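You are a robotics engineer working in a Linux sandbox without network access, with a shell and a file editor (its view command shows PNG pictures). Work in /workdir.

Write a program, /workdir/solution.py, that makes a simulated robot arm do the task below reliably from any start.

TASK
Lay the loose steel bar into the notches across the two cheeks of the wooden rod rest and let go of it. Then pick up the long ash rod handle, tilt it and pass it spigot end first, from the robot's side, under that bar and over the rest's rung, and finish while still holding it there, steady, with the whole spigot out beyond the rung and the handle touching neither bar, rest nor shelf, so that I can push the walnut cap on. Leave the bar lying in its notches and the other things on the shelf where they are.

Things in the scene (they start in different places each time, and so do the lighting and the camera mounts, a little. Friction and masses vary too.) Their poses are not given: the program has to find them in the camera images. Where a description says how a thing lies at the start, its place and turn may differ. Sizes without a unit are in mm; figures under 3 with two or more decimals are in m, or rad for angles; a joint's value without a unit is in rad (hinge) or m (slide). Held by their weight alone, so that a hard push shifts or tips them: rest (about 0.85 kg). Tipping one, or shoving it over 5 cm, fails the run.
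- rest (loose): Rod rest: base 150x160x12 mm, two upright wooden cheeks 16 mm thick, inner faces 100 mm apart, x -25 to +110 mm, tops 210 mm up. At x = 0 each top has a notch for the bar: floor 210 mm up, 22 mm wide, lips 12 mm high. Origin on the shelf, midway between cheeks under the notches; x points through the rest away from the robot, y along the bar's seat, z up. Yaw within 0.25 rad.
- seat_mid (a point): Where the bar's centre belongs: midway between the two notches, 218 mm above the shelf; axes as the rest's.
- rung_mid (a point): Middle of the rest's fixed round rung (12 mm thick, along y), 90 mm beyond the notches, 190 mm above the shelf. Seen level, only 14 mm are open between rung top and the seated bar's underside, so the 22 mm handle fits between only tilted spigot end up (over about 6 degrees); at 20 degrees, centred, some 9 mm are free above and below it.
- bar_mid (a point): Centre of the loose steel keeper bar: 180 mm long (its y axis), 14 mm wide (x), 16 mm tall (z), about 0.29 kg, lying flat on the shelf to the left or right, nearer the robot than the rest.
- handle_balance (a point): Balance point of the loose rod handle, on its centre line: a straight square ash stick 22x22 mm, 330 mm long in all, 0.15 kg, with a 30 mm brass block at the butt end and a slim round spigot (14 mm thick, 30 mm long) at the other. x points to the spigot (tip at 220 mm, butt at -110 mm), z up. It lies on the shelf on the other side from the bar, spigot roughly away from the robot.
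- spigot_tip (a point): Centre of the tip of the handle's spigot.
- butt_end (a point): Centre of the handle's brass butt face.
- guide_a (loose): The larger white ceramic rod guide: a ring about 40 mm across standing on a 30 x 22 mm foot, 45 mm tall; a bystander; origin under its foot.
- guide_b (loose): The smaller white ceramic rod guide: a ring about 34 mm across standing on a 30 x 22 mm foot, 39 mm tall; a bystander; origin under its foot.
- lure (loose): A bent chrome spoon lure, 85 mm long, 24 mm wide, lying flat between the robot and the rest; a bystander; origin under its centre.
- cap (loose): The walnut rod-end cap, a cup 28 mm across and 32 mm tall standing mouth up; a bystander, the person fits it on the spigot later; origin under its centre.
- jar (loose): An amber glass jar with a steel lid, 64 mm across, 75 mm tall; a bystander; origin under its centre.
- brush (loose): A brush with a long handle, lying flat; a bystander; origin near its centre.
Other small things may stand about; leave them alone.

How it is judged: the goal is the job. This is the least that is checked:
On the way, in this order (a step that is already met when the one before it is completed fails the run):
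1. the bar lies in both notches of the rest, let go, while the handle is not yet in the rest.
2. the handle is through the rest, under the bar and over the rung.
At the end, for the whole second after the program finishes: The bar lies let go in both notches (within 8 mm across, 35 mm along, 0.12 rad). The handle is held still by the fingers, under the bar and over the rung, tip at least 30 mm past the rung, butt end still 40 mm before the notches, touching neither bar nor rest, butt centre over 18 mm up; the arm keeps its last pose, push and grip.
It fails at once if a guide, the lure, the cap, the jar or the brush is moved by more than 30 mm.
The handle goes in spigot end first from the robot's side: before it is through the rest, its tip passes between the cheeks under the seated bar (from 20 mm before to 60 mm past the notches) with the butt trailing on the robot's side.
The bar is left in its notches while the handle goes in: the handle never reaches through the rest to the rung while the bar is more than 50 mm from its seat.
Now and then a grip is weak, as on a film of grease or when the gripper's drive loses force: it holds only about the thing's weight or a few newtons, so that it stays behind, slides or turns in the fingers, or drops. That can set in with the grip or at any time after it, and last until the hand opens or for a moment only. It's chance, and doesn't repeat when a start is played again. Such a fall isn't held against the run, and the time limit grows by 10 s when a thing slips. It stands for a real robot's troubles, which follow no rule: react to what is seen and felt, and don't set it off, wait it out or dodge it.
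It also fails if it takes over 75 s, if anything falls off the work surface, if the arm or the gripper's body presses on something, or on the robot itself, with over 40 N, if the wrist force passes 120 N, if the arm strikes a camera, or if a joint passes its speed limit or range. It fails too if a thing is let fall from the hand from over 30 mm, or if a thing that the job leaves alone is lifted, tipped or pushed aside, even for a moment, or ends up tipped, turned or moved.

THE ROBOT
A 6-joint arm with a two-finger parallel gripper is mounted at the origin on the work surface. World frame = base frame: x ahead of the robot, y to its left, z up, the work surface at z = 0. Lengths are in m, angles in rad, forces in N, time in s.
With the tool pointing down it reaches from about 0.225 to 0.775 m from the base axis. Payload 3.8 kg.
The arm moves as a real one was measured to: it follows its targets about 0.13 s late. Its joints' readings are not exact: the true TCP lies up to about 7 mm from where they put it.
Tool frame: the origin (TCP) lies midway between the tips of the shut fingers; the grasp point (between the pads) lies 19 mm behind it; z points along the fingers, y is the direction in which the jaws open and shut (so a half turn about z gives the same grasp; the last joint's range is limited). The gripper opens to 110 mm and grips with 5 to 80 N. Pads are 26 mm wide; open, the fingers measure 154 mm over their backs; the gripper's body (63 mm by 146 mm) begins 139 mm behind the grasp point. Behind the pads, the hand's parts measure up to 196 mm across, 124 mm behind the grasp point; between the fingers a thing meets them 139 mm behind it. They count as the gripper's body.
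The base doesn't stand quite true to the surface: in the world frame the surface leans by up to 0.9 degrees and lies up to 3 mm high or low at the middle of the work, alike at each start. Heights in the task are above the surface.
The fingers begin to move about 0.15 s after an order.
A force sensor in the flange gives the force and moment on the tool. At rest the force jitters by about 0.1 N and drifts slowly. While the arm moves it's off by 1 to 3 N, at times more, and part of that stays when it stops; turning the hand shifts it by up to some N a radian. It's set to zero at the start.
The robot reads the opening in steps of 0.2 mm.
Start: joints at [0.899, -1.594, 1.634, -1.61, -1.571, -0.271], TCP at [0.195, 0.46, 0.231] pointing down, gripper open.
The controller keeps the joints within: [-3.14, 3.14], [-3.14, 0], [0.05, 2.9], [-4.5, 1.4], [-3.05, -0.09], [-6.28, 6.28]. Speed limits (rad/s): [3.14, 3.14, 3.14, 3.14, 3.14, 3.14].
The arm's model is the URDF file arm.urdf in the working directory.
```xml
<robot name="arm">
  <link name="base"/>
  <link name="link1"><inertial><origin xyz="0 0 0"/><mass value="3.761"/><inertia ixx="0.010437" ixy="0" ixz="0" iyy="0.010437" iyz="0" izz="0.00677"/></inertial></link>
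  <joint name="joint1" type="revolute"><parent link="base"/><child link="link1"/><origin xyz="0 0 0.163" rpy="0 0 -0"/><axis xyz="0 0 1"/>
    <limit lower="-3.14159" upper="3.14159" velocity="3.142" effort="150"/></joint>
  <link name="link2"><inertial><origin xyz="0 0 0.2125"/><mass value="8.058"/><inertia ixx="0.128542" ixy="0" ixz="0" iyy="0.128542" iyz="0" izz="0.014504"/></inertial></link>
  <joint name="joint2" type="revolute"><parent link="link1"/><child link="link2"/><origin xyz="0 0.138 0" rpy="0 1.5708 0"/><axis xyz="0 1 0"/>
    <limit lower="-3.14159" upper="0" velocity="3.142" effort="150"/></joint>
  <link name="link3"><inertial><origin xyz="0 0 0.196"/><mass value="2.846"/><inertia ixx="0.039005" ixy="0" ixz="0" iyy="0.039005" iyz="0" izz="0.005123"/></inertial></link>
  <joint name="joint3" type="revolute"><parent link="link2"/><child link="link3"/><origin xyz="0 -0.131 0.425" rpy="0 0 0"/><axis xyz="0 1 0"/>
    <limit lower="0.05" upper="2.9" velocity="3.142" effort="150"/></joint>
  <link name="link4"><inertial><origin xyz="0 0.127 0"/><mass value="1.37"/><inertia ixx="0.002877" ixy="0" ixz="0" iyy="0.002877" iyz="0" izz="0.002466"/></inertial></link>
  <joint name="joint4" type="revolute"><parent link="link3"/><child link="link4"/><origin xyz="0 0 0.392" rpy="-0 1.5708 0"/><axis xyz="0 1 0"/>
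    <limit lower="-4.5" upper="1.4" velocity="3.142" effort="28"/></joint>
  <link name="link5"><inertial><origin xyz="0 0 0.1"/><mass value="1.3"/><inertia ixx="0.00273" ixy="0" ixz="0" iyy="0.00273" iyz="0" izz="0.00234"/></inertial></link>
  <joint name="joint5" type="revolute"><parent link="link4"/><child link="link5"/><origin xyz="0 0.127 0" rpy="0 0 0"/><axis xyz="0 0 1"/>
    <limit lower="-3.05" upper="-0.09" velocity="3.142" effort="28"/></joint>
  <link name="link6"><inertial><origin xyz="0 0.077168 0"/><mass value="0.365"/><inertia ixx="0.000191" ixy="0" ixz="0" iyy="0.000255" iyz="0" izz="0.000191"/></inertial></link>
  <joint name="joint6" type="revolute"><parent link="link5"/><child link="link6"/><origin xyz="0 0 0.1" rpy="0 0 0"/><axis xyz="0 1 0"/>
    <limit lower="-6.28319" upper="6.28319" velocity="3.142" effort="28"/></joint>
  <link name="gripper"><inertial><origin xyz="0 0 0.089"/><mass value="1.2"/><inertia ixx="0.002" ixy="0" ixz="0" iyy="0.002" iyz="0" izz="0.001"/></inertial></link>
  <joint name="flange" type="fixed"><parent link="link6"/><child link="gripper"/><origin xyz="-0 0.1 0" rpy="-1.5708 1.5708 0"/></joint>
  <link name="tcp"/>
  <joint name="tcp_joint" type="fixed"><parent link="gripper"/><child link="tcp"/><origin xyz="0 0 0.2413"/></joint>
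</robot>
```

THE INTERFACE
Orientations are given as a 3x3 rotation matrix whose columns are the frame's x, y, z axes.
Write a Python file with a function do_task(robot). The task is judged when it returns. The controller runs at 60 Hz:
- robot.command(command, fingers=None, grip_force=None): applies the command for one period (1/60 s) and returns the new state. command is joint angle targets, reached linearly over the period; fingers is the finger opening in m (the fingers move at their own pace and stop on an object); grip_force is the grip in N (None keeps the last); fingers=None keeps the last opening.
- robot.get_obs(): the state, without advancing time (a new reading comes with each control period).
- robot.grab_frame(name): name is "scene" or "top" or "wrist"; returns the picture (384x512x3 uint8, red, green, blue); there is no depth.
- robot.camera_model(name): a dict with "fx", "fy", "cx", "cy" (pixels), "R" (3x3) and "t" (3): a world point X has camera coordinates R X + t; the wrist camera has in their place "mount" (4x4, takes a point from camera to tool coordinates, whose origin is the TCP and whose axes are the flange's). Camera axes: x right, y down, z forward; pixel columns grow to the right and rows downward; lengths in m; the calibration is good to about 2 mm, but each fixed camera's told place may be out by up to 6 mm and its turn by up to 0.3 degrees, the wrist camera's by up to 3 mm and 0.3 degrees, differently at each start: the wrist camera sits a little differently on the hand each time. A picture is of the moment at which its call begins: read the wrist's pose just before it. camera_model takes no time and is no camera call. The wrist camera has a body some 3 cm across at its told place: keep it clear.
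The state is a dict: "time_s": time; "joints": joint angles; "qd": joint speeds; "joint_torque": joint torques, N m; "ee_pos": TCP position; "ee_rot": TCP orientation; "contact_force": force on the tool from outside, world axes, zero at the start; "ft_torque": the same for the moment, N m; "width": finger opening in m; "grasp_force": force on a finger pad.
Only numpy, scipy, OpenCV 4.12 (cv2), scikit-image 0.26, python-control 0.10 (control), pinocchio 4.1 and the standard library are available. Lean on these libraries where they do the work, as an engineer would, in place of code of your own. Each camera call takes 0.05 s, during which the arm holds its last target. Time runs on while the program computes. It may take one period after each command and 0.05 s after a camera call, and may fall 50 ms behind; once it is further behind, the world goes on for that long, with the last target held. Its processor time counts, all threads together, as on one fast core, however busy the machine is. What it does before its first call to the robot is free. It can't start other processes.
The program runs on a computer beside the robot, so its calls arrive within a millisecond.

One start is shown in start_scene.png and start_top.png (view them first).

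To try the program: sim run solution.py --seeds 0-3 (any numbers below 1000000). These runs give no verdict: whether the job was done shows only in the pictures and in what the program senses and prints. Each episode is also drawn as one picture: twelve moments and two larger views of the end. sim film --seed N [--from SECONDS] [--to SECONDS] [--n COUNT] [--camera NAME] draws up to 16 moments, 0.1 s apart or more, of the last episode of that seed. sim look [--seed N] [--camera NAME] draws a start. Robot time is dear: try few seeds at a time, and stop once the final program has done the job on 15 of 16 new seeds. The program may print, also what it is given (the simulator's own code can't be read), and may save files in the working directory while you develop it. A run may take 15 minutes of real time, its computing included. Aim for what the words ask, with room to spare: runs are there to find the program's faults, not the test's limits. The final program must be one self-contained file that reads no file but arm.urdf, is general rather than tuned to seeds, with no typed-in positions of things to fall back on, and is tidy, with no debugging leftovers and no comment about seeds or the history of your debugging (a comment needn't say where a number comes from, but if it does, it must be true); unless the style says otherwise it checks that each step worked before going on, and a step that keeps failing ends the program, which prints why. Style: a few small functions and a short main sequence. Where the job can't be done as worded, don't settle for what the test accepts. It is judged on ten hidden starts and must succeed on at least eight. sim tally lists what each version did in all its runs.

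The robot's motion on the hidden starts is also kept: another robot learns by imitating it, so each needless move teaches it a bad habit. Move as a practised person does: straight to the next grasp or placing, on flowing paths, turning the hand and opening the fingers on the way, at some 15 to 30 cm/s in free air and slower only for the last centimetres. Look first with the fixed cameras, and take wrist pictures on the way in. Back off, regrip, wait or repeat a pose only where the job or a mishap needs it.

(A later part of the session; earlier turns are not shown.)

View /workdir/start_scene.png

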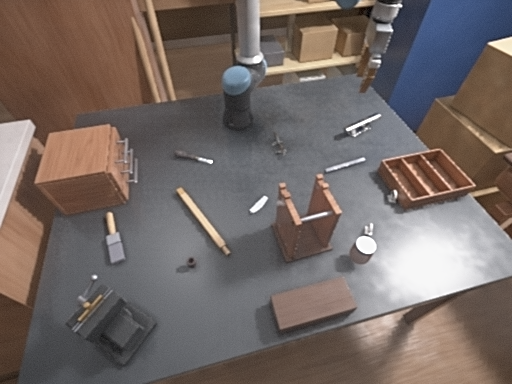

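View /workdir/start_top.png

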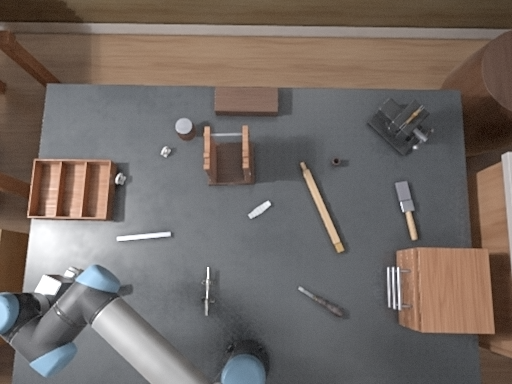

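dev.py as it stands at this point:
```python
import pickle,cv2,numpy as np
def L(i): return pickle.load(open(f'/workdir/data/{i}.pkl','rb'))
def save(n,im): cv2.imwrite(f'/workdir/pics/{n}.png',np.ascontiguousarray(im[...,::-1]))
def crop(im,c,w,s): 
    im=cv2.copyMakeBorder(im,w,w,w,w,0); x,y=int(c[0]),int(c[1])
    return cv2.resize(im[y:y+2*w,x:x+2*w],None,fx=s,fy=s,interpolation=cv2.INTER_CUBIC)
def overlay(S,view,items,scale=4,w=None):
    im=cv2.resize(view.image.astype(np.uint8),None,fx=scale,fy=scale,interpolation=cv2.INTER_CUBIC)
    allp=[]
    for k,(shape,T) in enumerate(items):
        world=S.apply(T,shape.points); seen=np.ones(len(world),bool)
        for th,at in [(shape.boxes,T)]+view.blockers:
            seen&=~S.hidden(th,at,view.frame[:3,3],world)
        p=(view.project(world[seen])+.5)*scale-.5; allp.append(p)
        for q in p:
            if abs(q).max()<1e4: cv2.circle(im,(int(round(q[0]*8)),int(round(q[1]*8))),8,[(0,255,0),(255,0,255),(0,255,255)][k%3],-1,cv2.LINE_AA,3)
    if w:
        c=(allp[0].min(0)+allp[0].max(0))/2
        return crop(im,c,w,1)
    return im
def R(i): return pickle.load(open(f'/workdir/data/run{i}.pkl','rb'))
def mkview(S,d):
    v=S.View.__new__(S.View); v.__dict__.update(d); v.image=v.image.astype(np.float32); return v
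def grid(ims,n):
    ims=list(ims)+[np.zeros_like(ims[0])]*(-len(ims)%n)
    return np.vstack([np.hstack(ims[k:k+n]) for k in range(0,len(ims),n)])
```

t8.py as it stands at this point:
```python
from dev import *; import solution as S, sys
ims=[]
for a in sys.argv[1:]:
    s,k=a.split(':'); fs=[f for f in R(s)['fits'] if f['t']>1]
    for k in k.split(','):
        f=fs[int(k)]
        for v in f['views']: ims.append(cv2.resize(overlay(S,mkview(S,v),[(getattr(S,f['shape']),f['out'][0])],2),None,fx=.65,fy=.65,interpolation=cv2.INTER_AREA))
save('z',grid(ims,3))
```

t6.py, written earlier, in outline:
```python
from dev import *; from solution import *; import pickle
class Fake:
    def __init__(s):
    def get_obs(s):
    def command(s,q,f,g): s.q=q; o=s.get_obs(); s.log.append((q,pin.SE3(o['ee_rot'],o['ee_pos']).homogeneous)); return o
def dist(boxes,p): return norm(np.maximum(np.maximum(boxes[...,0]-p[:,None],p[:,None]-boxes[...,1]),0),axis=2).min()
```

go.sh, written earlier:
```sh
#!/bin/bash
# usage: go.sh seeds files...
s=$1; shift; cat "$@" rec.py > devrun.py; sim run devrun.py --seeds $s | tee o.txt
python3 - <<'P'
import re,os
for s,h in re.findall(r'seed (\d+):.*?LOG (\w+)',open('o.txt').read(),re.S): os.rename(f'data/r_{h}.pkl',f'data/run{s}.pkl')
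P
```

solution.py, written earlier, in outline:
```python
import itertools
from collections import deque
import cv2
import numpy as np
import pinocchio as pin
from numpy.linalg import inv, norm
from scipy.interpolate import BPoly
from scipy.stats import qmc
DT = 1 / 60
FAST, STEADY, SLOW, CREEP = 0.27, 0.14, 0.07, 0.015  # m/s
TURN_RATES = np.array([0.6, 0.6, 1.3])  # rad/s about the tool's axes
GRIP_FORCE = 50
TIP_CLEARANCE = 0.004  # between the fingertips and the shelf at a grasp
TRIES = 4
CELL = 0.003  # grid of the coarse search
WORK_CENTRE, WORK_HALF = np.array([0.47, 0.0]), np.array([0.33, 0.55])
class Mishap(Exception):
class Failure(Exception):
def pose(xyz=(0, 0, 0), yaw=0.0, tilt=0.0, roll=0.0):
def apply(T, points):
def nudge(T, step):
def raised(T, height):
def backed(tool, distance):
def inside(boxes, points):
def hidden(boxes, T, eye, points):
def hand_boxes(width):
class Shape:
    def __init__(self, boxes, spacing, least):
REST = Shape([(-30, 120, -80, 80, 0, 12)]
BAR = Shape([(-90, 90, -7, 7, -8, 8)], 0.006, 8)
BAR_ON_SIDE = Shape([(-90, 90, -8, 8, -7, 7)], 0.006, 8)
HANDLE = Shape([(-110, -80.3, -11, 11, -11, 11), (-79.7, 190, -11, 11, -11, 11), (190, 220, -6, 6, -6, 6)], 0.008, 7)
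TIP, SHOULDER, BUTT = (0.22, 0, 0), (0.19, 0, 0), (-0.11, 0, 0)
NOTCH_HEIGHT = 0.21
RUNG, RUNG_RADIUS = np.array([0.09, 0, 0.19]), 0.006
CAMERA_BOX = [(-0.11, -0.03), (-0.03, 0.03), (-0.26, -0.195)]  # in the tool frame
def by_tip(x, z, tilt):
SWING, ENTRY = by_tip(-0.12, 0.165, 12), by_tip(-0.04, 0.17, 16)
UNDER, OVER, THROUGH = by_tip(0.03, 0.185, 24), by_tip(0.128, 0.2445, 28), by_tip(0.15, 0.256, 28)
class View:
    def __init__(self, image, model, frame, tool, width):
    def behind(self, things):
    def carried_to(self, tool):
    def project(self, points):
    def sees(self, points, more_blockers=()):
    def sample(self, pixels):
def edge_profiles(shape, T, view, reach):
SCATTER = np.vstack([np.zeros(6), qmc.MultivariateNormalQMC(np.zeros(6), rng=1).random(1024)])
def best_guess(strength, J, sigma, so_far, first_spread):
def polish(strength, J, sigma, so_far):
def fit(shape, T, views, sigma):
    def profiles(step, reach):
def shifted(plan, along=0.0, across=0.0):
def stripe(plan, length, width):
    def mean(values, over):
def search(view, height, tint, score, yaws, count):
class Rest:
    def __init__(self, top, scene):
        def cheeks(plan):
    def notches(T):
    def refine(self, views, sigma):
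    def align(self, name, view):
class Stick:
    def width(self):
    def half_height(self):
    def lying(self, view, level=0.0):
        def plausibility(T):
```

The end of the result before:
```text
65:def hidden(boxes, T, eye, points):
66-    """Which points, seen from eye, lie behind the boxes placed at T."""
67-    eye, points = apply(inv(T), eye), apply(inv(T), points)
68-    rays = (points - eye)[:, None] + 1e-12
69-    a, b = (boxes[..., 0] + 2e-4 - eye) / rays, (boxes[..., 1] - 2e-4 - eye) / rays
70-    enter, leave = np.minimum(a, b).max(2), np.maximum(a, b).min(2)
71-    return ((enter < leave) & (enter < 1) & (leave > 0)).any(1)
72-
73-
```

```bash
cd /workdir; ./go.sh 6-13 solution.py | grep -v drawn
```

```text
seed 6: ran (14.56 s, 0.46 s of it while the program computed)
  peaks (forces smoothed over 0.04 s; joint_speed as a share of its limit): {'wrist_N': 2.76, 'joint_speed': 0.39}
  printed:
     3.48 BAR     n1 q0.94 [4.7 2.2 5.4] [-8. -8. -2.] z13.6 cpu18
     3.94 BAR     n2 q0.94 [-0.9  0.   0.3] [-2. -2.  0.] z13.9 cpu84
    Trying again: the bar slipped out of the fingers.
     6.34 BAR     n1 q0.98 [-1.8  0.7  2. ] [ 3. -4.  2.] z15.9 cpu22
     6.34 BAR_ON_SIDE n1 q0.73 [-1.6 -0.2  2.1] [-0. -7.  3.] z16.0 cpu27
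     6.44 BAR     n1 q0.98 [-0.  0.  1.] [ 2. -0. -1.] z16.9 cpu23
     6.94 BAR     n2 q0.98 [-0.  -0.2 -0.7] [-1. -1. -0.] z16.2 cpu47
    Trying again: the fingers did not close on the bar.
     8.96 BAR     n1 q0.98 [-0.4  0.6 -0.2] [-1. -2.  0.] z16.0 cpu15
     8.96 BAR_ON_SIDE n1 q0.73 [-0.4  1.6  0.5] [ 1. -4. -1.] z16.6 cpu15
     9.14 BAR     n1 q0.97 [ 0.1 -0.  -0.1] [-1. -2.  0.] z15.9 cpu29
     9.64 BAR     n2 q0.97 [ 0.   0.  -0.3] [-1. -2. -0.] z15.6 cpu51
    Trying again: the fingers did not close on the bar.
    11.64 BAR     n1 q0.98 [-0.2  0.6 -0.2] [-1. -2.  1.] z15.5 cpu28
    11.64 BAR_ON_SIDE n1 q0.73 [-0.1  1.5  0.3] [ 1. -4. -1.] z15.9 cpu23
    11.82 BAR     n1 q0.98 [ 0.1 -0.   0.2] [-1. -1. -0.] z15.7 cpu18
    12.32 BAR     n2 q0.97 [-0.   0.  -0.2] [-1. -2. -0.] z15.5 cpu84
    Stopped: the fingers did not close on the bar, at the last of 4 tries.
    LOG 2176116721
seed 7: ran (17.24 s, 0.46 s of it while the program computed)
  peaks (forces smoothed over 0.04 s; joint_speed as a share of its limit): {'wrist_N': 6.5, 'joint_speed': 0.45}
  printed:
     3.64 BAR     n1 q0.95 [4.  2.3 5.6] [ -2.  -5. -13.] z13.7 cpu15
     4.11 BAR     n2 q0.95 [-2.4 -0.4  2.3] [ 0. -6. -1.] z16.0 cpu141
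     6.81 BAR     n1 q0.68 [-0.6 -1.1 -1.3] [ 0. -0. -1.] z266.4 cpu10
     6.81 REST    n1 q0.61 [ 6.1 -3.   3. ] [-17.  -9.  -9.] z3.1 cpu42
     7.16 BAR     n1 q0.89 [-0.   0.2 -0.2] [ 0. -0.  1.] z276.8 cpu16
     7.16 REST    n2 q0.63 [ 0.4  0.6 -0.1] [ 3. -2.  0.] z3.0 cpu114
     8.51 BAR     n1 q0.88 [ 0.1  0.2 -0. ] [ 0. -3.  3.] z220.9 cpu18
    10.22 HANDLE  n1 q0.84 [ 8.2  3.5 -3.6] [ 3. -5. -1.] z7.3 cpu29
    10.74 HANDLE  n2 q0.87 [-0.1  0.2 -0.6] [-1.  1.  1.] z6.7 cpu49
    13.57 HANDLE  n2 q0.81 [-0.4  2.1  2.6] [0. 3. 2.] z115.6 cpu92
    15.69 BAR     n1 q0.77 [-0.8  0.7  0.5] [-1.  2. -2.] z221.4 cpu22
    15.86 HANDLE  n2 q0.82 [-3.6 -0.5 -0.3] [ 0. 22.  1.] z153.1 cpu58
    15.94 HANDLE  n1 q0.77 [ 6.9 -0.5 -0. ] [ 0. -0. -2.] z156.3 cpu19
    15.94 HANDLE  n1 q0.81 [ 7.  -0.5 -0. ] [ 0. -0. -2.] z155.4 cpu20
    Done: the bar lies in its notches and the handle is held through the rest.
    LOG 2176117626
seed 8: ran (14.93 s, 0.53 s of it while the program computed)
  peaks (forces smoothed over 0.04 s; joint_speed as a share of its limit): {'wrist_N': 6.98, 'joint_speed': 0.28}
  printed:
     1.82 BAR     n1 q0.78 [-5.3  4.9 -1.2] [ 7. -3.  2.] z6.9 cpu23
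     2.32 BAR     n2 q0.85 [-0.9 -0.6  1.9] [ 0.  2. -4.] z8.8 cpu43
     5.37 BAR     n1 q0.71 [ 0.  -1.2 -1.4] [ 0. -0. -2.] z273.9 cpu15
     5.37 REST    n1 q0.75 [6.9 2.2 4.5] [ -3. -10.  -9.] z4.5 cpu35
     5.70 BAR     n1 q0.81 [ 0.1  0.2 -0.3] [-0. -0. -1.] z278.1 cpu15
     5.70 REST    n2 q0.76 [0.1 0.2 0. ] [-1. -2. -0.] z4.6 cpu67
     7.17 BAR     n1 q0.96 [ 0.   0.1 -1.3] [ 0. -3.  1.] z221.3 cpu19
     8.52 HANDLE  n1 q0.74 [3.5 1.2 3.2] [-9. -7. -7.] z13.7 cpu37
     9.00 HANDLE  n2 q0.81 [0.4 0.7 0.8] [-8. -0.  1.] z14.5 cpu63
    11.22 HANDLE  n2 q0.82 [1.3 1.2 1.3] [0. 2. 7.] z116.7 cpu66
    13.32 BAR     n1 q0.74 [-1.3  0.6 -0.5] [ 0. -0. -1.] z220.8 cpu22
    13.48 HANDLE  n2 q0.81 [-1.9 -1.2 -0.4] [0. 4. 0.] z155.4 cpu83
    13.57 HANDLE  n1 q0.92 [1.4 1.1 0. ] [ 0. -0. -4.] z156.1 cpu21
    13.57 HANDLE  n1 q0.87 [ 1.4  1.1 -0. ] [ 0. -0. -4.] z155.1 cpu20
    Done: the bar lies in its notches and the handle is held through the rest.
    LOG 2176093501
seed 9: ran (17.52 s, 0.48 s of it while the program computed)
  peaks (forces smoothed over 0.04 s; joint_speed as a share of its limit): {'wrist_N': 8.2, 'joint_speed': 0.52}
  printed:
     3.83 BAR     n1 q0.94 [ 6.6 -2.8  4. ] [-5. -1.  0.] z12.1 cpu47
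     4.32 BAR     n2 q0.87 [-3.3 -0.1  2.3] [-3. -1.  1.] z14.4 cpu81
     7.30 BAR     n1 q0.89 [-0.5  1.2  0.6] [ 0. -1. -4.] z275.0 cpu21
     7.30 REST    n1 q0.58 [ 4.8 -2.8  2.9] [ -9. -18. -11.] z2.8 cpu42
     7.65 BAR     n1 q0.89 [-0.2 -0.2  0.4] [ 0. -1. -1.] z279.3 cpu22
     7.65 REST    n2 q0.60 [-0.2  0.3 -0. ] [ 2.  0. -0.] z2.8 cpu79
     9.07 BAR     n1 q0.93 [ 0.3  0.2 -0.5] [ 0. -2.  5.] z220.2 cpu27
    10.80 HANDLE  n1 q0.92 [ 0.  -1.3 -2.3] [ 6. -1. -6.] z7.5 cpu32
    11.32 HANDLE  n2 q0.87 [-0.2 -0.8  0.3] [ 0. -0.  4.] z7.8 cpu63
    13.87 HANDLE  n2 q0.75 [0.4 5.2 0. ] [  0. -17.  -1.] z112.5 cpu60
    15.97 BAR     n1 q0.74 [ 2.2 -0.6  0.5] [ 1. -0. -1.] z220.8 cpu18
    16.13 HANDLE  n2 q0.80 [-0.6 -2.4  0. ] [ 0. 15.  1.] z154.6 cpu28
    16.22 HANDLE  n1 q0.81 [-0.6 -3.9  0. ] [-0. -0.  1.] z154.5 cpu9
    16.22 HANDLE  n1 q0.81 [-0.6 -4.   0. ] [-0. -0.  2.] z153.5 cpu11
    Done: the bar lies in its notches and the handle is held through the rest.
    LOG 2176171666
seed 10: ran (15.56 s, 0.61 s of it while the program computed)
  peaks (forces smoothed over 0.04 s; joint_speed as a share of its limit): {'wrist_N': 6.2, 'joint_speed': 0.5}
  printed:
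     1.68 BAR     n1 q0.94 [ 5.4  4.1 -4.9] [ 1. -2. 14.] z3.0 cpu24
     2.21 BAR     n2 q0.98 [-0.4  0.1  0.9] [ 1. -4. -0.] z3.9 cpu71
     5.56 BAR     n1 q0.70 [ 0.1 -2.5 -0.8] [ 0. -0.  1.] z277.6 cpu15
     5.56 REST    n1 q0.71 [ 6.1 -3.8  1.5] [-5. -1. -3.] z1.5 cpu31
     5.92 BAR     n1 q0.67 [0.2 0.2 0.4] [-0. -1. -1.] z276.5 cpu15
     5.92 REST    n2 q0.72 [-0.1  0.1  0.2] [-0. -0.  0.] z1.7 cpu71
     7.39 BAR     n1 q0.82 [ 0.   0.1 -0.7] [-0. -3. -0.] z219.0 cpu18
     8.93 HANDLE  n1 q0.73 [ 6.3 -4.3  2.5] [-10.  -6.  -1.] z12.6 cpu45
     9.41 HANDLE  n2 q0.79 [0.1 0.2 0.7] [-4.  1. -1.] z13.3 cpu77
    11.81 HANDLE  n2 q0.76 [-3.6  1.7  2. ] [0. 6. 1.] z114.4 cpu49
    13.94 BAR     n1 q0.85 [-3.2  2.   0.5] [-1.  1.  3.] z219.4 cpu17
    14.11 HANDLE  n2 q0.89 [-0.5 -2.1 -0.7] [ 0.  6. -3.] z152.9 cpu94
    14.19 HANDLE  n1 q0.63 [ 5.4  3.5 -0. ] [ 0. -0. -2.] z155.5 cpu15
    14.19 HANDLE  n1 q0.71 [ 5.4  3.6 -0. ] [ 0. -0. -3.] z154.5 cpu16
    Done: the bar lies in its notches and the handle is held through the rest.
    LOG 2176573761
seed 11: ran (17.14 s, 0.62 s of it while the program computed)
  peaks (forces smoothed over 0.04 s; joint_speed as a share of its limit): {'wrist_N': 11.36, 'joint_speed': 0.38}
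  printed:
     1.93 BAR     n1 q0.64 [ 3.  16.  -1.1] [ 3. -3. 13.] z6.5 cpu23
     2.44 BAR     n2 q0.65 [-0.6 -2.1  4.3] [ 4. -1.  0.] z10.8 cpu44
     5.31 BAR     n1 q0.82 [-0.7  1.3 -5.4] [0. 2. 0.] z266.4 cpu15
     5.31 REST    n1 q0.53 [15.4 -1.7  6.3] [  3. -10.  -8.] z6.1 cpu31
     5.59 BAR     n1 q0.87 [ 0.1 -0.  -0.6] [ 0. -0. -0.] z276.0 cpu22
     5.59 REST    n2 q0.56 [ 0.7 -0.8 -0.3] [-4. -2.  3.] z5.8 cpu79
     7.26 BAR     n1 q0.90 [-0.1 -0.1 -4.3] [ 1.  1. -1.] z219.5 cpu23
     8.97 HANDLE  n1 q0.64 [ 5.9 -9.8  1.4] [-3. -5. -1.] z11.8 cpu27
     9.47 HANDLE  n2 q0.44 [4.8 2.2 8.5] [-6. -8.  1.] z20.3 cpu76
    Trying again: the handle is not where it was seen.
    10.39 HANDLE  n1 q0.90 [0.8 2.5 1.2] [0. 4. 1.] z13.1 cpu23
    10.47 HANDLE  n1 q0.96 [ 0.9 -0.   1. ] [ 0.  3. -1.] z14.1 cpu21
    10.97 HANDLE  n2 q0.88 [-0.4  0.1 -1.8] [0. 0. 0.] z12.3 cpu73
    13.76 HANDLE  n2 q0.82 [ 4.3 -2.8  0.6] [  0. -35.   0.] z119.4 cpu49
    15.84 BAR     n1 q0.76 [-0.1 -1.4 -2.6] [ 1. -2.  3.] z216.9 cpu23
    Stopped: the bar no longer lies in the notches.
    LOG 2176657407
seed 12: ran (13.21 s, 0.82 s of it while the program computed)
  peaks (forces smoothed over 0.04 s; joint_speed as a share of its limit): {'wrist_N': 2.66, 'joint_speed': 0.18}
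  printed:
     2.07 BAR     n1 q0.67 [-1.7  3.2  0. ] [7. 1. 4.] z7.9 cpu26
     2.57 BAR     n2 q0.83 [ 0.  -0.   0.1] [ 1. -0. -3.] z8.0 cpu38
    Trying again: the bar slipped out of the fingers.
     4.95 BAR     n1 q0.88 [ 0.3 -0.6  0. ] [ 2.  3. -1.] z8.0 cpu22
     4.95 BAR_ON_SIDE n1 q0.64 [ 0.4 -0.4 -0.3] [-0. -4. -1.] z7.7 cpu20
     5.03 BAR     n1 q0.96 [-0.2  0.2  1. ] [ 6.  3. -1.] z9.0 cpu15
     5.53 BAR     n2 q0.92 [-0.1 -0.2 -0.1] [3. 2. 1.] z8.9 cpu66
    Trying again: the fingers did not close on the bar.
     7.53 BAR     n1 q0.98 [ 0.1 -0.7 -0.2] [-5.  4. -0.] z8.7 cpu31
     7.53 BAR_ON_SIDE n1 q0.74 [ 0.4  0.1 -0.4] [-1. -4.  0.] z8.5 cpu31
     7.72 BAR     n1 q0.95 [ 0.2  0.1 -0.3] [-3.  2. -1.] z8.5 cpu26
     8.22 BAR     n2 q1.00 [-0.2 -0.1  0.7] [-2.  3.  1.] z9.1 cpu73
    Trying again: the fingers did not close on the bar.
    10.23 BAR     n1 q0.96 [ 0.1 -0.7 -0.3] [-5.  3. -0.] z8.8 cpu25
    10.23 BAR_ON_SIDE n1 q0.74 [ 0.3  0.1 -0.4] [-1. -4.  0.] z8.7 cpu27
    10.42 BAR     n1 q1.00 [-0.4  0.   1.1] [-3.  1.  0.] z9.9 cpu23
    10.92 BAR     n2 q1.00 [ 0.2 -0.   0.1] [-2.  2.  0.] z10.0 cpu99
    Stopped: the fingers did not close on the bar, at the last of 4 tries.
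    LOG 2176570510
seed 13: ran (17.4 s, 0.4 s of it while the program computed)
  peaks (forces smoothed over 0.04 s; joint_speed as a share of its limit): {'wrist_N': 7.46, 'joint_speed': 0.48}
  printed:
     3.57 BAR     n1 q0.74 [9.7 2.3 4.5] [ 9. -7. -4.] z13.0 cpu26
     4.05 BAR     n2 q0.78 [-2.7 -1.   4.4] [-1.  3. -2.] z17.4 cpu73
     6.92 BAR     n1 q0.86 [ 0.4  1.4 -2. ] [ 0.  1. -3.] z270.9 cpu17
     6.92 REST    n1 q0.63 [ 0.  -4.8  3.4] [ -7.  -8. -14.] z3.4 cpu63
     7.25 BAR     n1 q0.88 [ 0.1 -0.  -0.4] [ 0. -0. -1.] z277.2 cpu17
     7.25 REST    n2 q0.63 [-0.1  0.9 -0.1] [ 3.  0. -0.] z3.2 cpu127
     8.65 BAR     n1 q0.91 [ 0.   0.2 -0.1] [ 0. -1.  3.] z221.1 cpu21
    10.47 HANDLE  n1 q0.90 [ 0.6 -4.6 -3.1] [-3. -8. -2.] z7.5 cpu32
    10.98 HANDLE  n2 q0.92 [-0.5  0.1  1.2] [-2. -4. -1.] z8.7 cpu71
    13.75 HANDLE  n2 q0.80 [ 0.1  3.2 -0.9] [ 0. 18.  1.] z112.6 cpu48
    15.85 BAR     n1 q0.86 [ 2.5 -1.6  0.6] [ 2. -1. -4.] z221.7 cpu23
    16.02 HANDLE  n2 q0.87 [-0.1 -1.9 -0.9] [ 0. -8.  1.] z154.5 cpu58
    16.10 HANDLE  n1 q0.85 [-1.  -2.9  0. ] [ 0. -0. -1.] z154.1 cpu16
    16.10 HANDLE  n1 q0.82 [-1.  -2.9  0. ] [ 0. -0. -1.] z153.1 cpu19
    Done: the bar lies in its notches and the handle is held through the rest.
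    LOG 2176664805
8 run
```

```bash
cd /workdir; python3 - <<'E'
from dev import *
np.set_printoptions(precision=2,suppress=True,linewidth=200)
for sd,a,b in ((6,4.6,5.5),(6,7.6,8.2),(12,3.2,4.1),(12,6.2,6.8)):
    print(sd)
    for x in R(sd)['s'][::2]:
        if a<x['time_s']<b: print('%.2f z%.1f w%.1f g%.1f'%(x['time_s'],x['ee_pos'][2]*1000,x['width']*1000,x['grasp_force']),x['fingers'],x['contact_force'])
E
python3 t8.py 11:0,1,5,6,7,8,13
```

View /workdir/pics/z.png

```text
6
4.61 z12.9 w38.0 g0.0 0.0 [-3.57 -0.85  0.56]
4.64 z11.8 w38.0 g0.0 0.0 [-3.2  -0.24 -0.09]
4.67 z11.1 w38.0 g0.0 0.0 [-3.29 -0.57  0.67]
4.71 z10.6 w38.0 g0.0 0.0 [-3.66 -0.53  0.4 ]
4.74 z10.4 w33.1 g0.0 0.0 [-3.4  -0.46  0.39]
4.78 z10.2 w23.8 g0.0 0.0 [-3.49 -0.56  0.6 ]
4.81 z10.1 w12.7 g7.6 0.0 [-8.56 -4.85  0.78]
4.84 z10.0 w11.3 g50.0 0.0 [-4.03  0.04  2.55]
4.88 z10.0 w11.3 g50.0 0.0 [-4.47  0.63  3.11]
4.91 z10.0 w11.3 g50.0 0.0 [-4.32  0.62  3.  ]
4.94 z10.0 w11.3 g50.0 0.0 [-4.4   0.31  3.01]
4.97 z10.1 w11.3 g50.0 0.0 [-4.31  0.15  2.02]
5.01 z10.1 w10.0 g51.3 0.0 [-3.25 -0.49 -0.7 ]
5.04 z10.2 w11.3 g20.4 0.0 [-3.25 -0.15 -2.19]
5.08 z10.6 w11.6 g16.2 0.0 [-3.04 -0.53 -2.  ]
5.11 z11.5 w11.6 g15.3 0.0 [-2.29 -0.68 -2.74]
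5.14 z12.9 w11.5 g15.0 0.0 [-3.   -0.46 -3.13]
5.17 z15.0 w11.1 g15.0 0.0 [-2.51 -0.64 -3.04]
5.21 z17.7 w10.2 g14.9 0.0 [-3.66 -0.41 -2.87]
5.24 z21.3 w6.2 g0.2 0.0 [-3.52 -1.31 -1.52]
5.28 z25.6 w3.1 g0.0 0.05 [-2.72 -0.25 -2.63]
5.31 z30.7 w1.5 g0.0 0.05 [-3.27  0.06 -2.55]
5.34 z36.5 w0.7 g0.0 0.05 [-2.44 -0.25 -3.42]
5.38 z43.0 w0.5 g0.0 0.05 [-1.69 -0.38 -1.91]
5.41 z49.8 w2.0 g0.0 0.05 [-1.83 -0.63 -0.99]
5.44 z56.6 w9.6 g0.0 0.05 [-1.8   0.21  0.1 ]
5.47 z63.1 w20.4 g0.0 0.05 [-1.32 -1.46  1.57]
6
7.62 z15.1 w38.0 g0.0 0.0 [-2.59 -0.41 -0.04]
7.66 z14.0 w38.0 g0.0 0.0 [-2.81  0.    0.54]
7.69 z13.3 w38.0 g0.0 0.0 [-2.95  0.26  0.29]
7.72 z12.8 w38.0 g0.0 0.0 [-3.02  0.03  0.85]
7.76 z12.6 w33.1 g0.0 0.0 [-2.71 -0.35  0.37]
7.79 z12.4 w23.8 g0.0 0.0 [-2.93 -0.27  0.62]
7.83 z12.3 w12.7 g6.0 0.0 [-9.   -4.67  1.07]
7.86 z12.3 w8.6 g50.1 0.0 [-3.45  0.52  1.88]
7.89 z12.2 w8.2 g50.0 0.0 [-3.97  0.83  2.27]
7.92 z12.2 w8.2 g50.0 0.05 [-3.53  0.63  2.15]
7.96 z12.2 w8.2 g50.0 0.05 [-3.84  0.76  2.32]
7.99 z12.2 w8.2 g50.0 0.05 [-3.9   0.94  2.41]
8.03 z12.2 w8.2 g50.0 0.05 [-3.99  0.75  2.59]
8.06 z12.2 w9.8 g19.9 0.05 [-3.7   0.95  2.32]
8.09 z12.2 w17.3 g0.0 0.05 [-3.09  0.17  0.56]
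8.12 z12.2 w28.0 g0.0 0.05 [-3.21  0.    0.61]
8.16 z12.2 w38.8 g0.0 0.05 [-3.37  0.24  0.71]
8.19 z12.2 w44.4 g0.0 0.05 [-3.32  0.02  0.8 ]
12
3.22 z7.5 w38.0 g0.0 0.0 [-1.29 -0.08 -0.03]
3.25 z6.3 w38.0 g0.0 0.0 [-0.75  0.17 -0.18]
3.28 z5.4 w38.0 g0.0 0.0 [-1.06  0.02  0.11]
3.32 z4.8 w38.0 g0.0 0.0 [-0.87  0.23  0.37]
3.35 z4.5 w36.4 g0.0 0.0 [-0.89  0.2   0.58]
3.38 z4.3 w28.9 g0.0 0.0 [-0.86  0.24  0.21]
3.42 z4.1 w18.0 g0.0 0.0 [-0.67  0.21  0.4 ]
3.45 z4.1 w11.3 g50.0 0.0 [-1.37 -0.93  2.87]
3.48 z4.1 w11.3 g50.0 0.0 [-1.91 -0.3   2.65]
3.52 z4.1 w11.3 g50.0 0.0 [-2.16 -0.36  2.88]
3.55 z4.1 w11.3 g50.0 0.0 [-2.24 -0.04  2.99]
3.58 z4.1 w11.3 g50.0 0.0 [-2.05 -0.26  2.62]
3.62 z4.1 w9.6 g37.5 0.0 [-0.96  0.43  0.5 ]
3.65 z4.2 w11.3 g17.7 0.0 [-0.68  0.4  -0.85]
3.68 z4.4 w11.6 g14.9 0.0 [-0.03  0.22 -1.37]
3.72 z5.0 w11.6 g14.2 0.0 [-0.39  0.28 -2.14]
3.75 z6.1 w11.5 g14.1 0.0 [-0.79  0.4  -2.59]
3.78 z7.8 w11.1 g14.0 0.0 [-1.54 -0.79 -2.5 ]
3.82 z10.2 w10.2 g14.0 0.0 [-1.59 -0.04 -3.38]
3.85 z13.4 w6.6 g0.5 0.0 [-0.57  1.5  -1.26]
3.88 z17.4 w3.3 g0.0 0.05 [-1.53  0.79 -2.55]
3.92 z22.1 w1.6 g0.0 0.05 [-0.83  2.11 -2.04]
3.95 z27.6 w0.7 g0.0 0.05 [-0.7   1.5  -1.04]
3.98 z33.7 w0.5 g0.0 0.05 [0.39 2.1  0.15]
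4.02 z40.2 w2.0 g0.0 0.05 [0.08 1.86 0.25]
4.05 z46.8 w9.6 g0.0 0.05 [-1.48  2.13  0.98]
4.08 z53.2 w20.4 g0.0 0.05 [-1.46  3.02  0.53]
12
6.23 z6.8 w38.0 g0.0 0.0 [-1.24 -0.13  0.  ]
6.27 z6.1 w38.0 g0.0 0.0 [-1.07  0.27  0.11]
6.30 z5.6 w38.0 g0.0 0.0 [-1.02  0.03 -0.01]
6.33 z5.3 w33.1 g0.0 0.0 [-0.5  -0.4  -0.22]
6.37 z5.2 w23.8 g0.0 0.0 [-0.36 -0.32  0.1 ]
6.40 z5.1 w12.7 g5.9 0.0 [ 4.28 -3.36  0.71]
6.43 z5.0 w8.4 g50.1 0.0 [-0.7  -0.52  1.44]
6.47 z5.0 w8.0 g50.0 0.0 [-0.85 -0.38  1.94]
6.50 z5.0 w8.0 g50.0 0.05 [-1.25 -0.55  1.89]
6.53 z5.0 w8.0 g50.0 0.05 [-0.97 -0.53  1.91]
6.57 z5.0 w8.0 g50.0 0.05 [-1.04 -0.7   2.06]
6.60 z5.0 w8.0 g50.0 0.05 [-1.07 -0.69  2.02]
6.63 z5.0 w9.8 g20.2 0.05 [-0.71 -0.84  1.96]
6.67 z5.0 w17.3 g0.0 0.05 [ 0.02 -0.31  0.31]
6.70 z5.0 w28.0 g0.0 0.05 [-0.28 -0.26  0.45]
6.73 z5.0 w38.8 g0.0 0.05 [-0.17 -0.25  0.52]
6.77 z5.0 w44.4 g0.0 0.05 [-0.05 -0.22  0.56]
```

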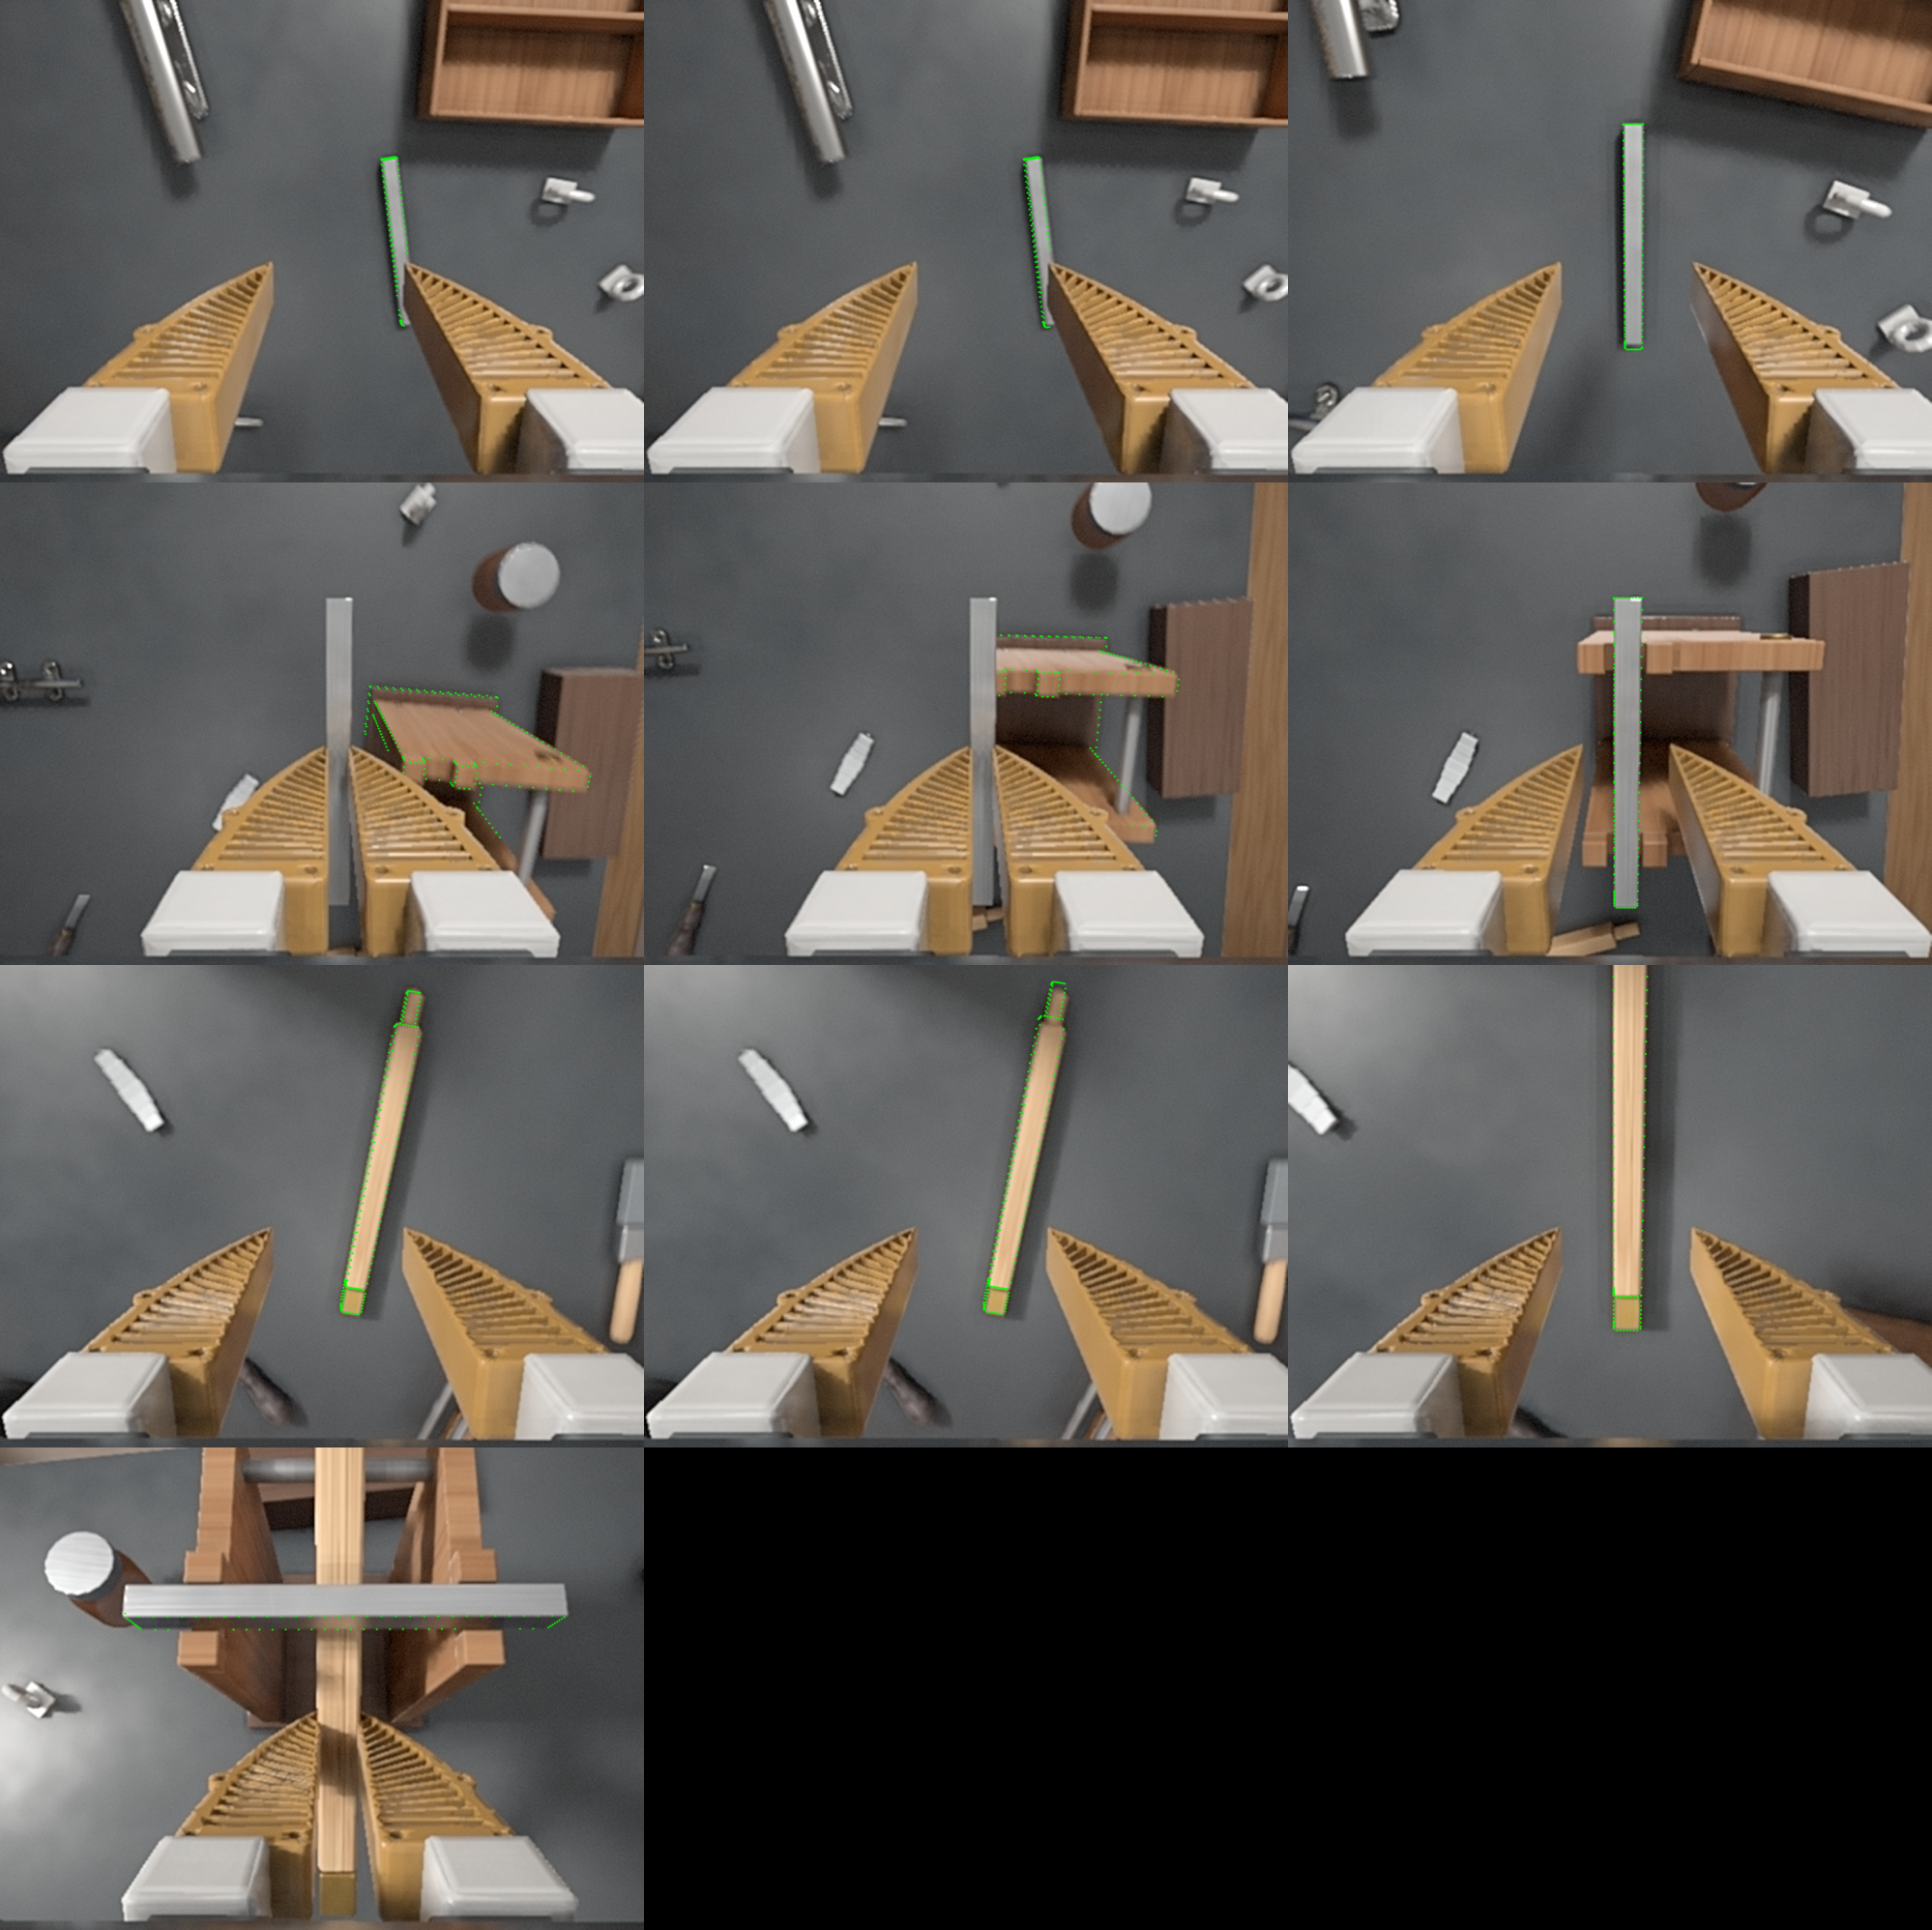

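```bash
cd /workdir; cat > t14.py <<'E'
from t6 import *; import solution as S,sys, multiprocessing as mp
m=pin.buildModelFromUrdf('arm.urdf'); dd=m.createData()
def fk(q): pin.framesForwardKinematics(m,dd,q); return dd.oMf[m.getFrameId('tcp')].homogeneous.copy()
taus=[-.01,0,.005,.01,.015,.02,.03,.04]
def one(s):
    r=R(s); out=''
    W=[f for f in r['f'] if f[0]=='wrist']
    for f in r['fits']:
        if len(f['views'])==2 and f['views'][0]['focal'][0]>300 and f['views'][0]['focal'][0]<350 and f['views'][1]['focal'][0]>300 and f['views'][1]['focal'][0]<350 and f['t']<11.5:
            qs=[];zs=[]
            for tau in taus:
                vs=[]
                for d in f['views']:
                    v=mkview(S,d); o=min(W,key=lambda w:norm(w[1]['ee_pos']-v.tool[:3,3]))[1]
                    D=fk(o['joints']-tau*o['qd'])@inv(fk(o['joints'])); v.frame=D@v.frame; v.blockers=[(b,D@T if b.shape[0]>9 or f['shape']=='REST' else T) for b,T in v.blockers]; vs.append(v)
                T,q=fit(getattr(S,f['shape']),f['T'],vs,f['sigma']); qs.append(q); zs.append(T[2,3]*1000)
            out+=f"{s} {f['shape']:7s}{np.round(qs,2)} {np.round(zs,1)}\n"
    return out
print(taus); print(''.join(mp.Pool(4).map(one,[1,2,3,7,8,9,10,11,13])))
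E
OMP_NUM_THREADS=1 OPENBLAS_NUM_THREADS=1 python3 t14.py
```

```text
[-0.01, 0, 0.005, 0.01, 0.015, 0.02, 0.03, 0.04]
1 BAR    [0.66 0.9  0.8  0.65 0.65 0.61 0.48 0.53] [ 13.5   6.3   4.7   1.4  -9.8 -14.7   2.6  13.9]
1 HANDLE [0.53 0.73 0.74 0.58 0.58 0.46 0.45 0.39] [12.7 15.8 14.2 15.6  7.9  8.3  5.5  4.1]
2 BAR    [0.88 0.9  0.95 0.91 0.94 0.93 0.9  0.88] [19.  15.4 15.  14.5 13.1 11.2  8.8  6.2]
2 HANDLE [0.71 0.91 0.84 0.75 0.63 0.63 0.63 0.56] [ 3.3  6.3  7.8  9.6 11.4 13.2 16.4 12.1]
3 BAR    [0.6  0.97 0.92 0.64 0.51 0.47 0.52 0.5 ] [8.4 6.6 5.3 4.2 3.4 2.8 1.7 2.9]
3 HANDLE [0.74 0.82 0.68 0.59 0.57 0.55 0.58 0.41] [13.9 15.7 15.3 15.8 18.8 18.7 14.  11.2]
7 BAR    [0.85 0.95 0.94 0.93 0.93 0.93 0.88 0.82] [18.2 16.  16.5 14.9 13.6 13.8 15.1 23.6]
7 REST   [0.61 0.63 0.59 0.51 0.48 0.45 0.52 0.52] [ 4.2  3.   2.4  1.9  1.3  0.9  0.5 -0.5]
7 HANDLE [0.68 0.87 0.66 0.46 0.45 0.55 0.46 0.43] [11.3  6.7  5.3  1.4 -0.8  3.  12.5  7.1]
8 BAR    [0.59 0.85 0.88 0.85 0.81 0.77 0.56 0.49] [ 18.3   8.8   7.7   6.2  -1.8  -8.8 -17.8  -4.8]
8 REST   [0.7  0.76 0.78 0.75 0.73 0.7  0.65 0.55] [ 6.3  4.6  3.9  3.2  2.3  1.5 -0.6 -4.9]
8 HANDLE [0.7  0.81 0.83 0.77 0.57 0.6  0.55 0.55] [12.7 14.5 15.9 16.7 18.7 20.9 18.1 19.5]
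9 BAR    [0.86 0.87 0.91 0.91 0.91 0.9  0.84 0.76] [18.8 14.4 10.5 13.5 12.6 11.   9.   6.8]
9 REST   [0.54 0.6  0.6  0.57 0.5  0.42 0.35 0.31] [ 3.9  2.8  2.3  1.6  0.3 -0.8 -1.7 -2.5]
9 HANDLE [0.64 0.87 0.89 0.81 0.72 0.69 0.61 0.53] [ 4.8  7.8  9.5 11.4 13.1 14.8 18.2 18.9]
10 BAR    [0.76 0.98 0.9  0.63 0.53 0.59 0.65 0.58] [4.  3.9 2.5 1.4 0.2 4.3 4.4 5.5]
10 REST   [0.61 0.72 0.71 0.68 0.61 0.56 0.54 0.47] [ 4.3  1.7  0.6 -0.6 -2.7 -4.4 -7.9  3.9]
10 HANDLE [0.67 0.79 0.74 0.63 0.61 0.53 0.58 0.57] [12.  13.3 13.5 15.7 16.9 16.6 15.5 17. ]
11 BAR    [0.58 0.65 0.75 0.77 0.77 0.7  0.61 0.45] [18.5 10.8  4.4  5.5  5.7  5.7 -8.7 -8. ]
11 REST   [0.55 0.56 0.55 0.56 0.55 0.53 0.49 0.44] [7.2 5.8 5.3 4.6 3.7 3.  2.1 1.2]
11 HANDLE [0.41 0.44 0.61 0.69 0.7  0.69 0.64 0.51] [23.  20.3 16.3 17.7 18.2 15.6 13.3 14.7]
11 HANDLE [0.85 0.88 0.94 0.94 0.93 0.94 0.85 0.91] [11.2 12.3 13.1 13.7 14.1 14.3 14.7 15.7]
13 BAR    [0.7  0.78 0.78 0.82 0.78 0.76 0.66 0.65] [ 26.2  17.4  15.7  13.1  12.5   7.2  -2.4 -10.2]
13 REST   [0.61 0.63 0.58 0.52 0.44 0.42 0.42 0.36] [4.3 3.2 2.8 2.3 2.  1.8 1.1 5.2]
13 HANDLE [0.66 0.92 0.72 0.58 0.53 0.55 0.5  0.46] [ 6.2  8.7  9.7 11.3 13.3 14.7 13.7 15.4]
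```

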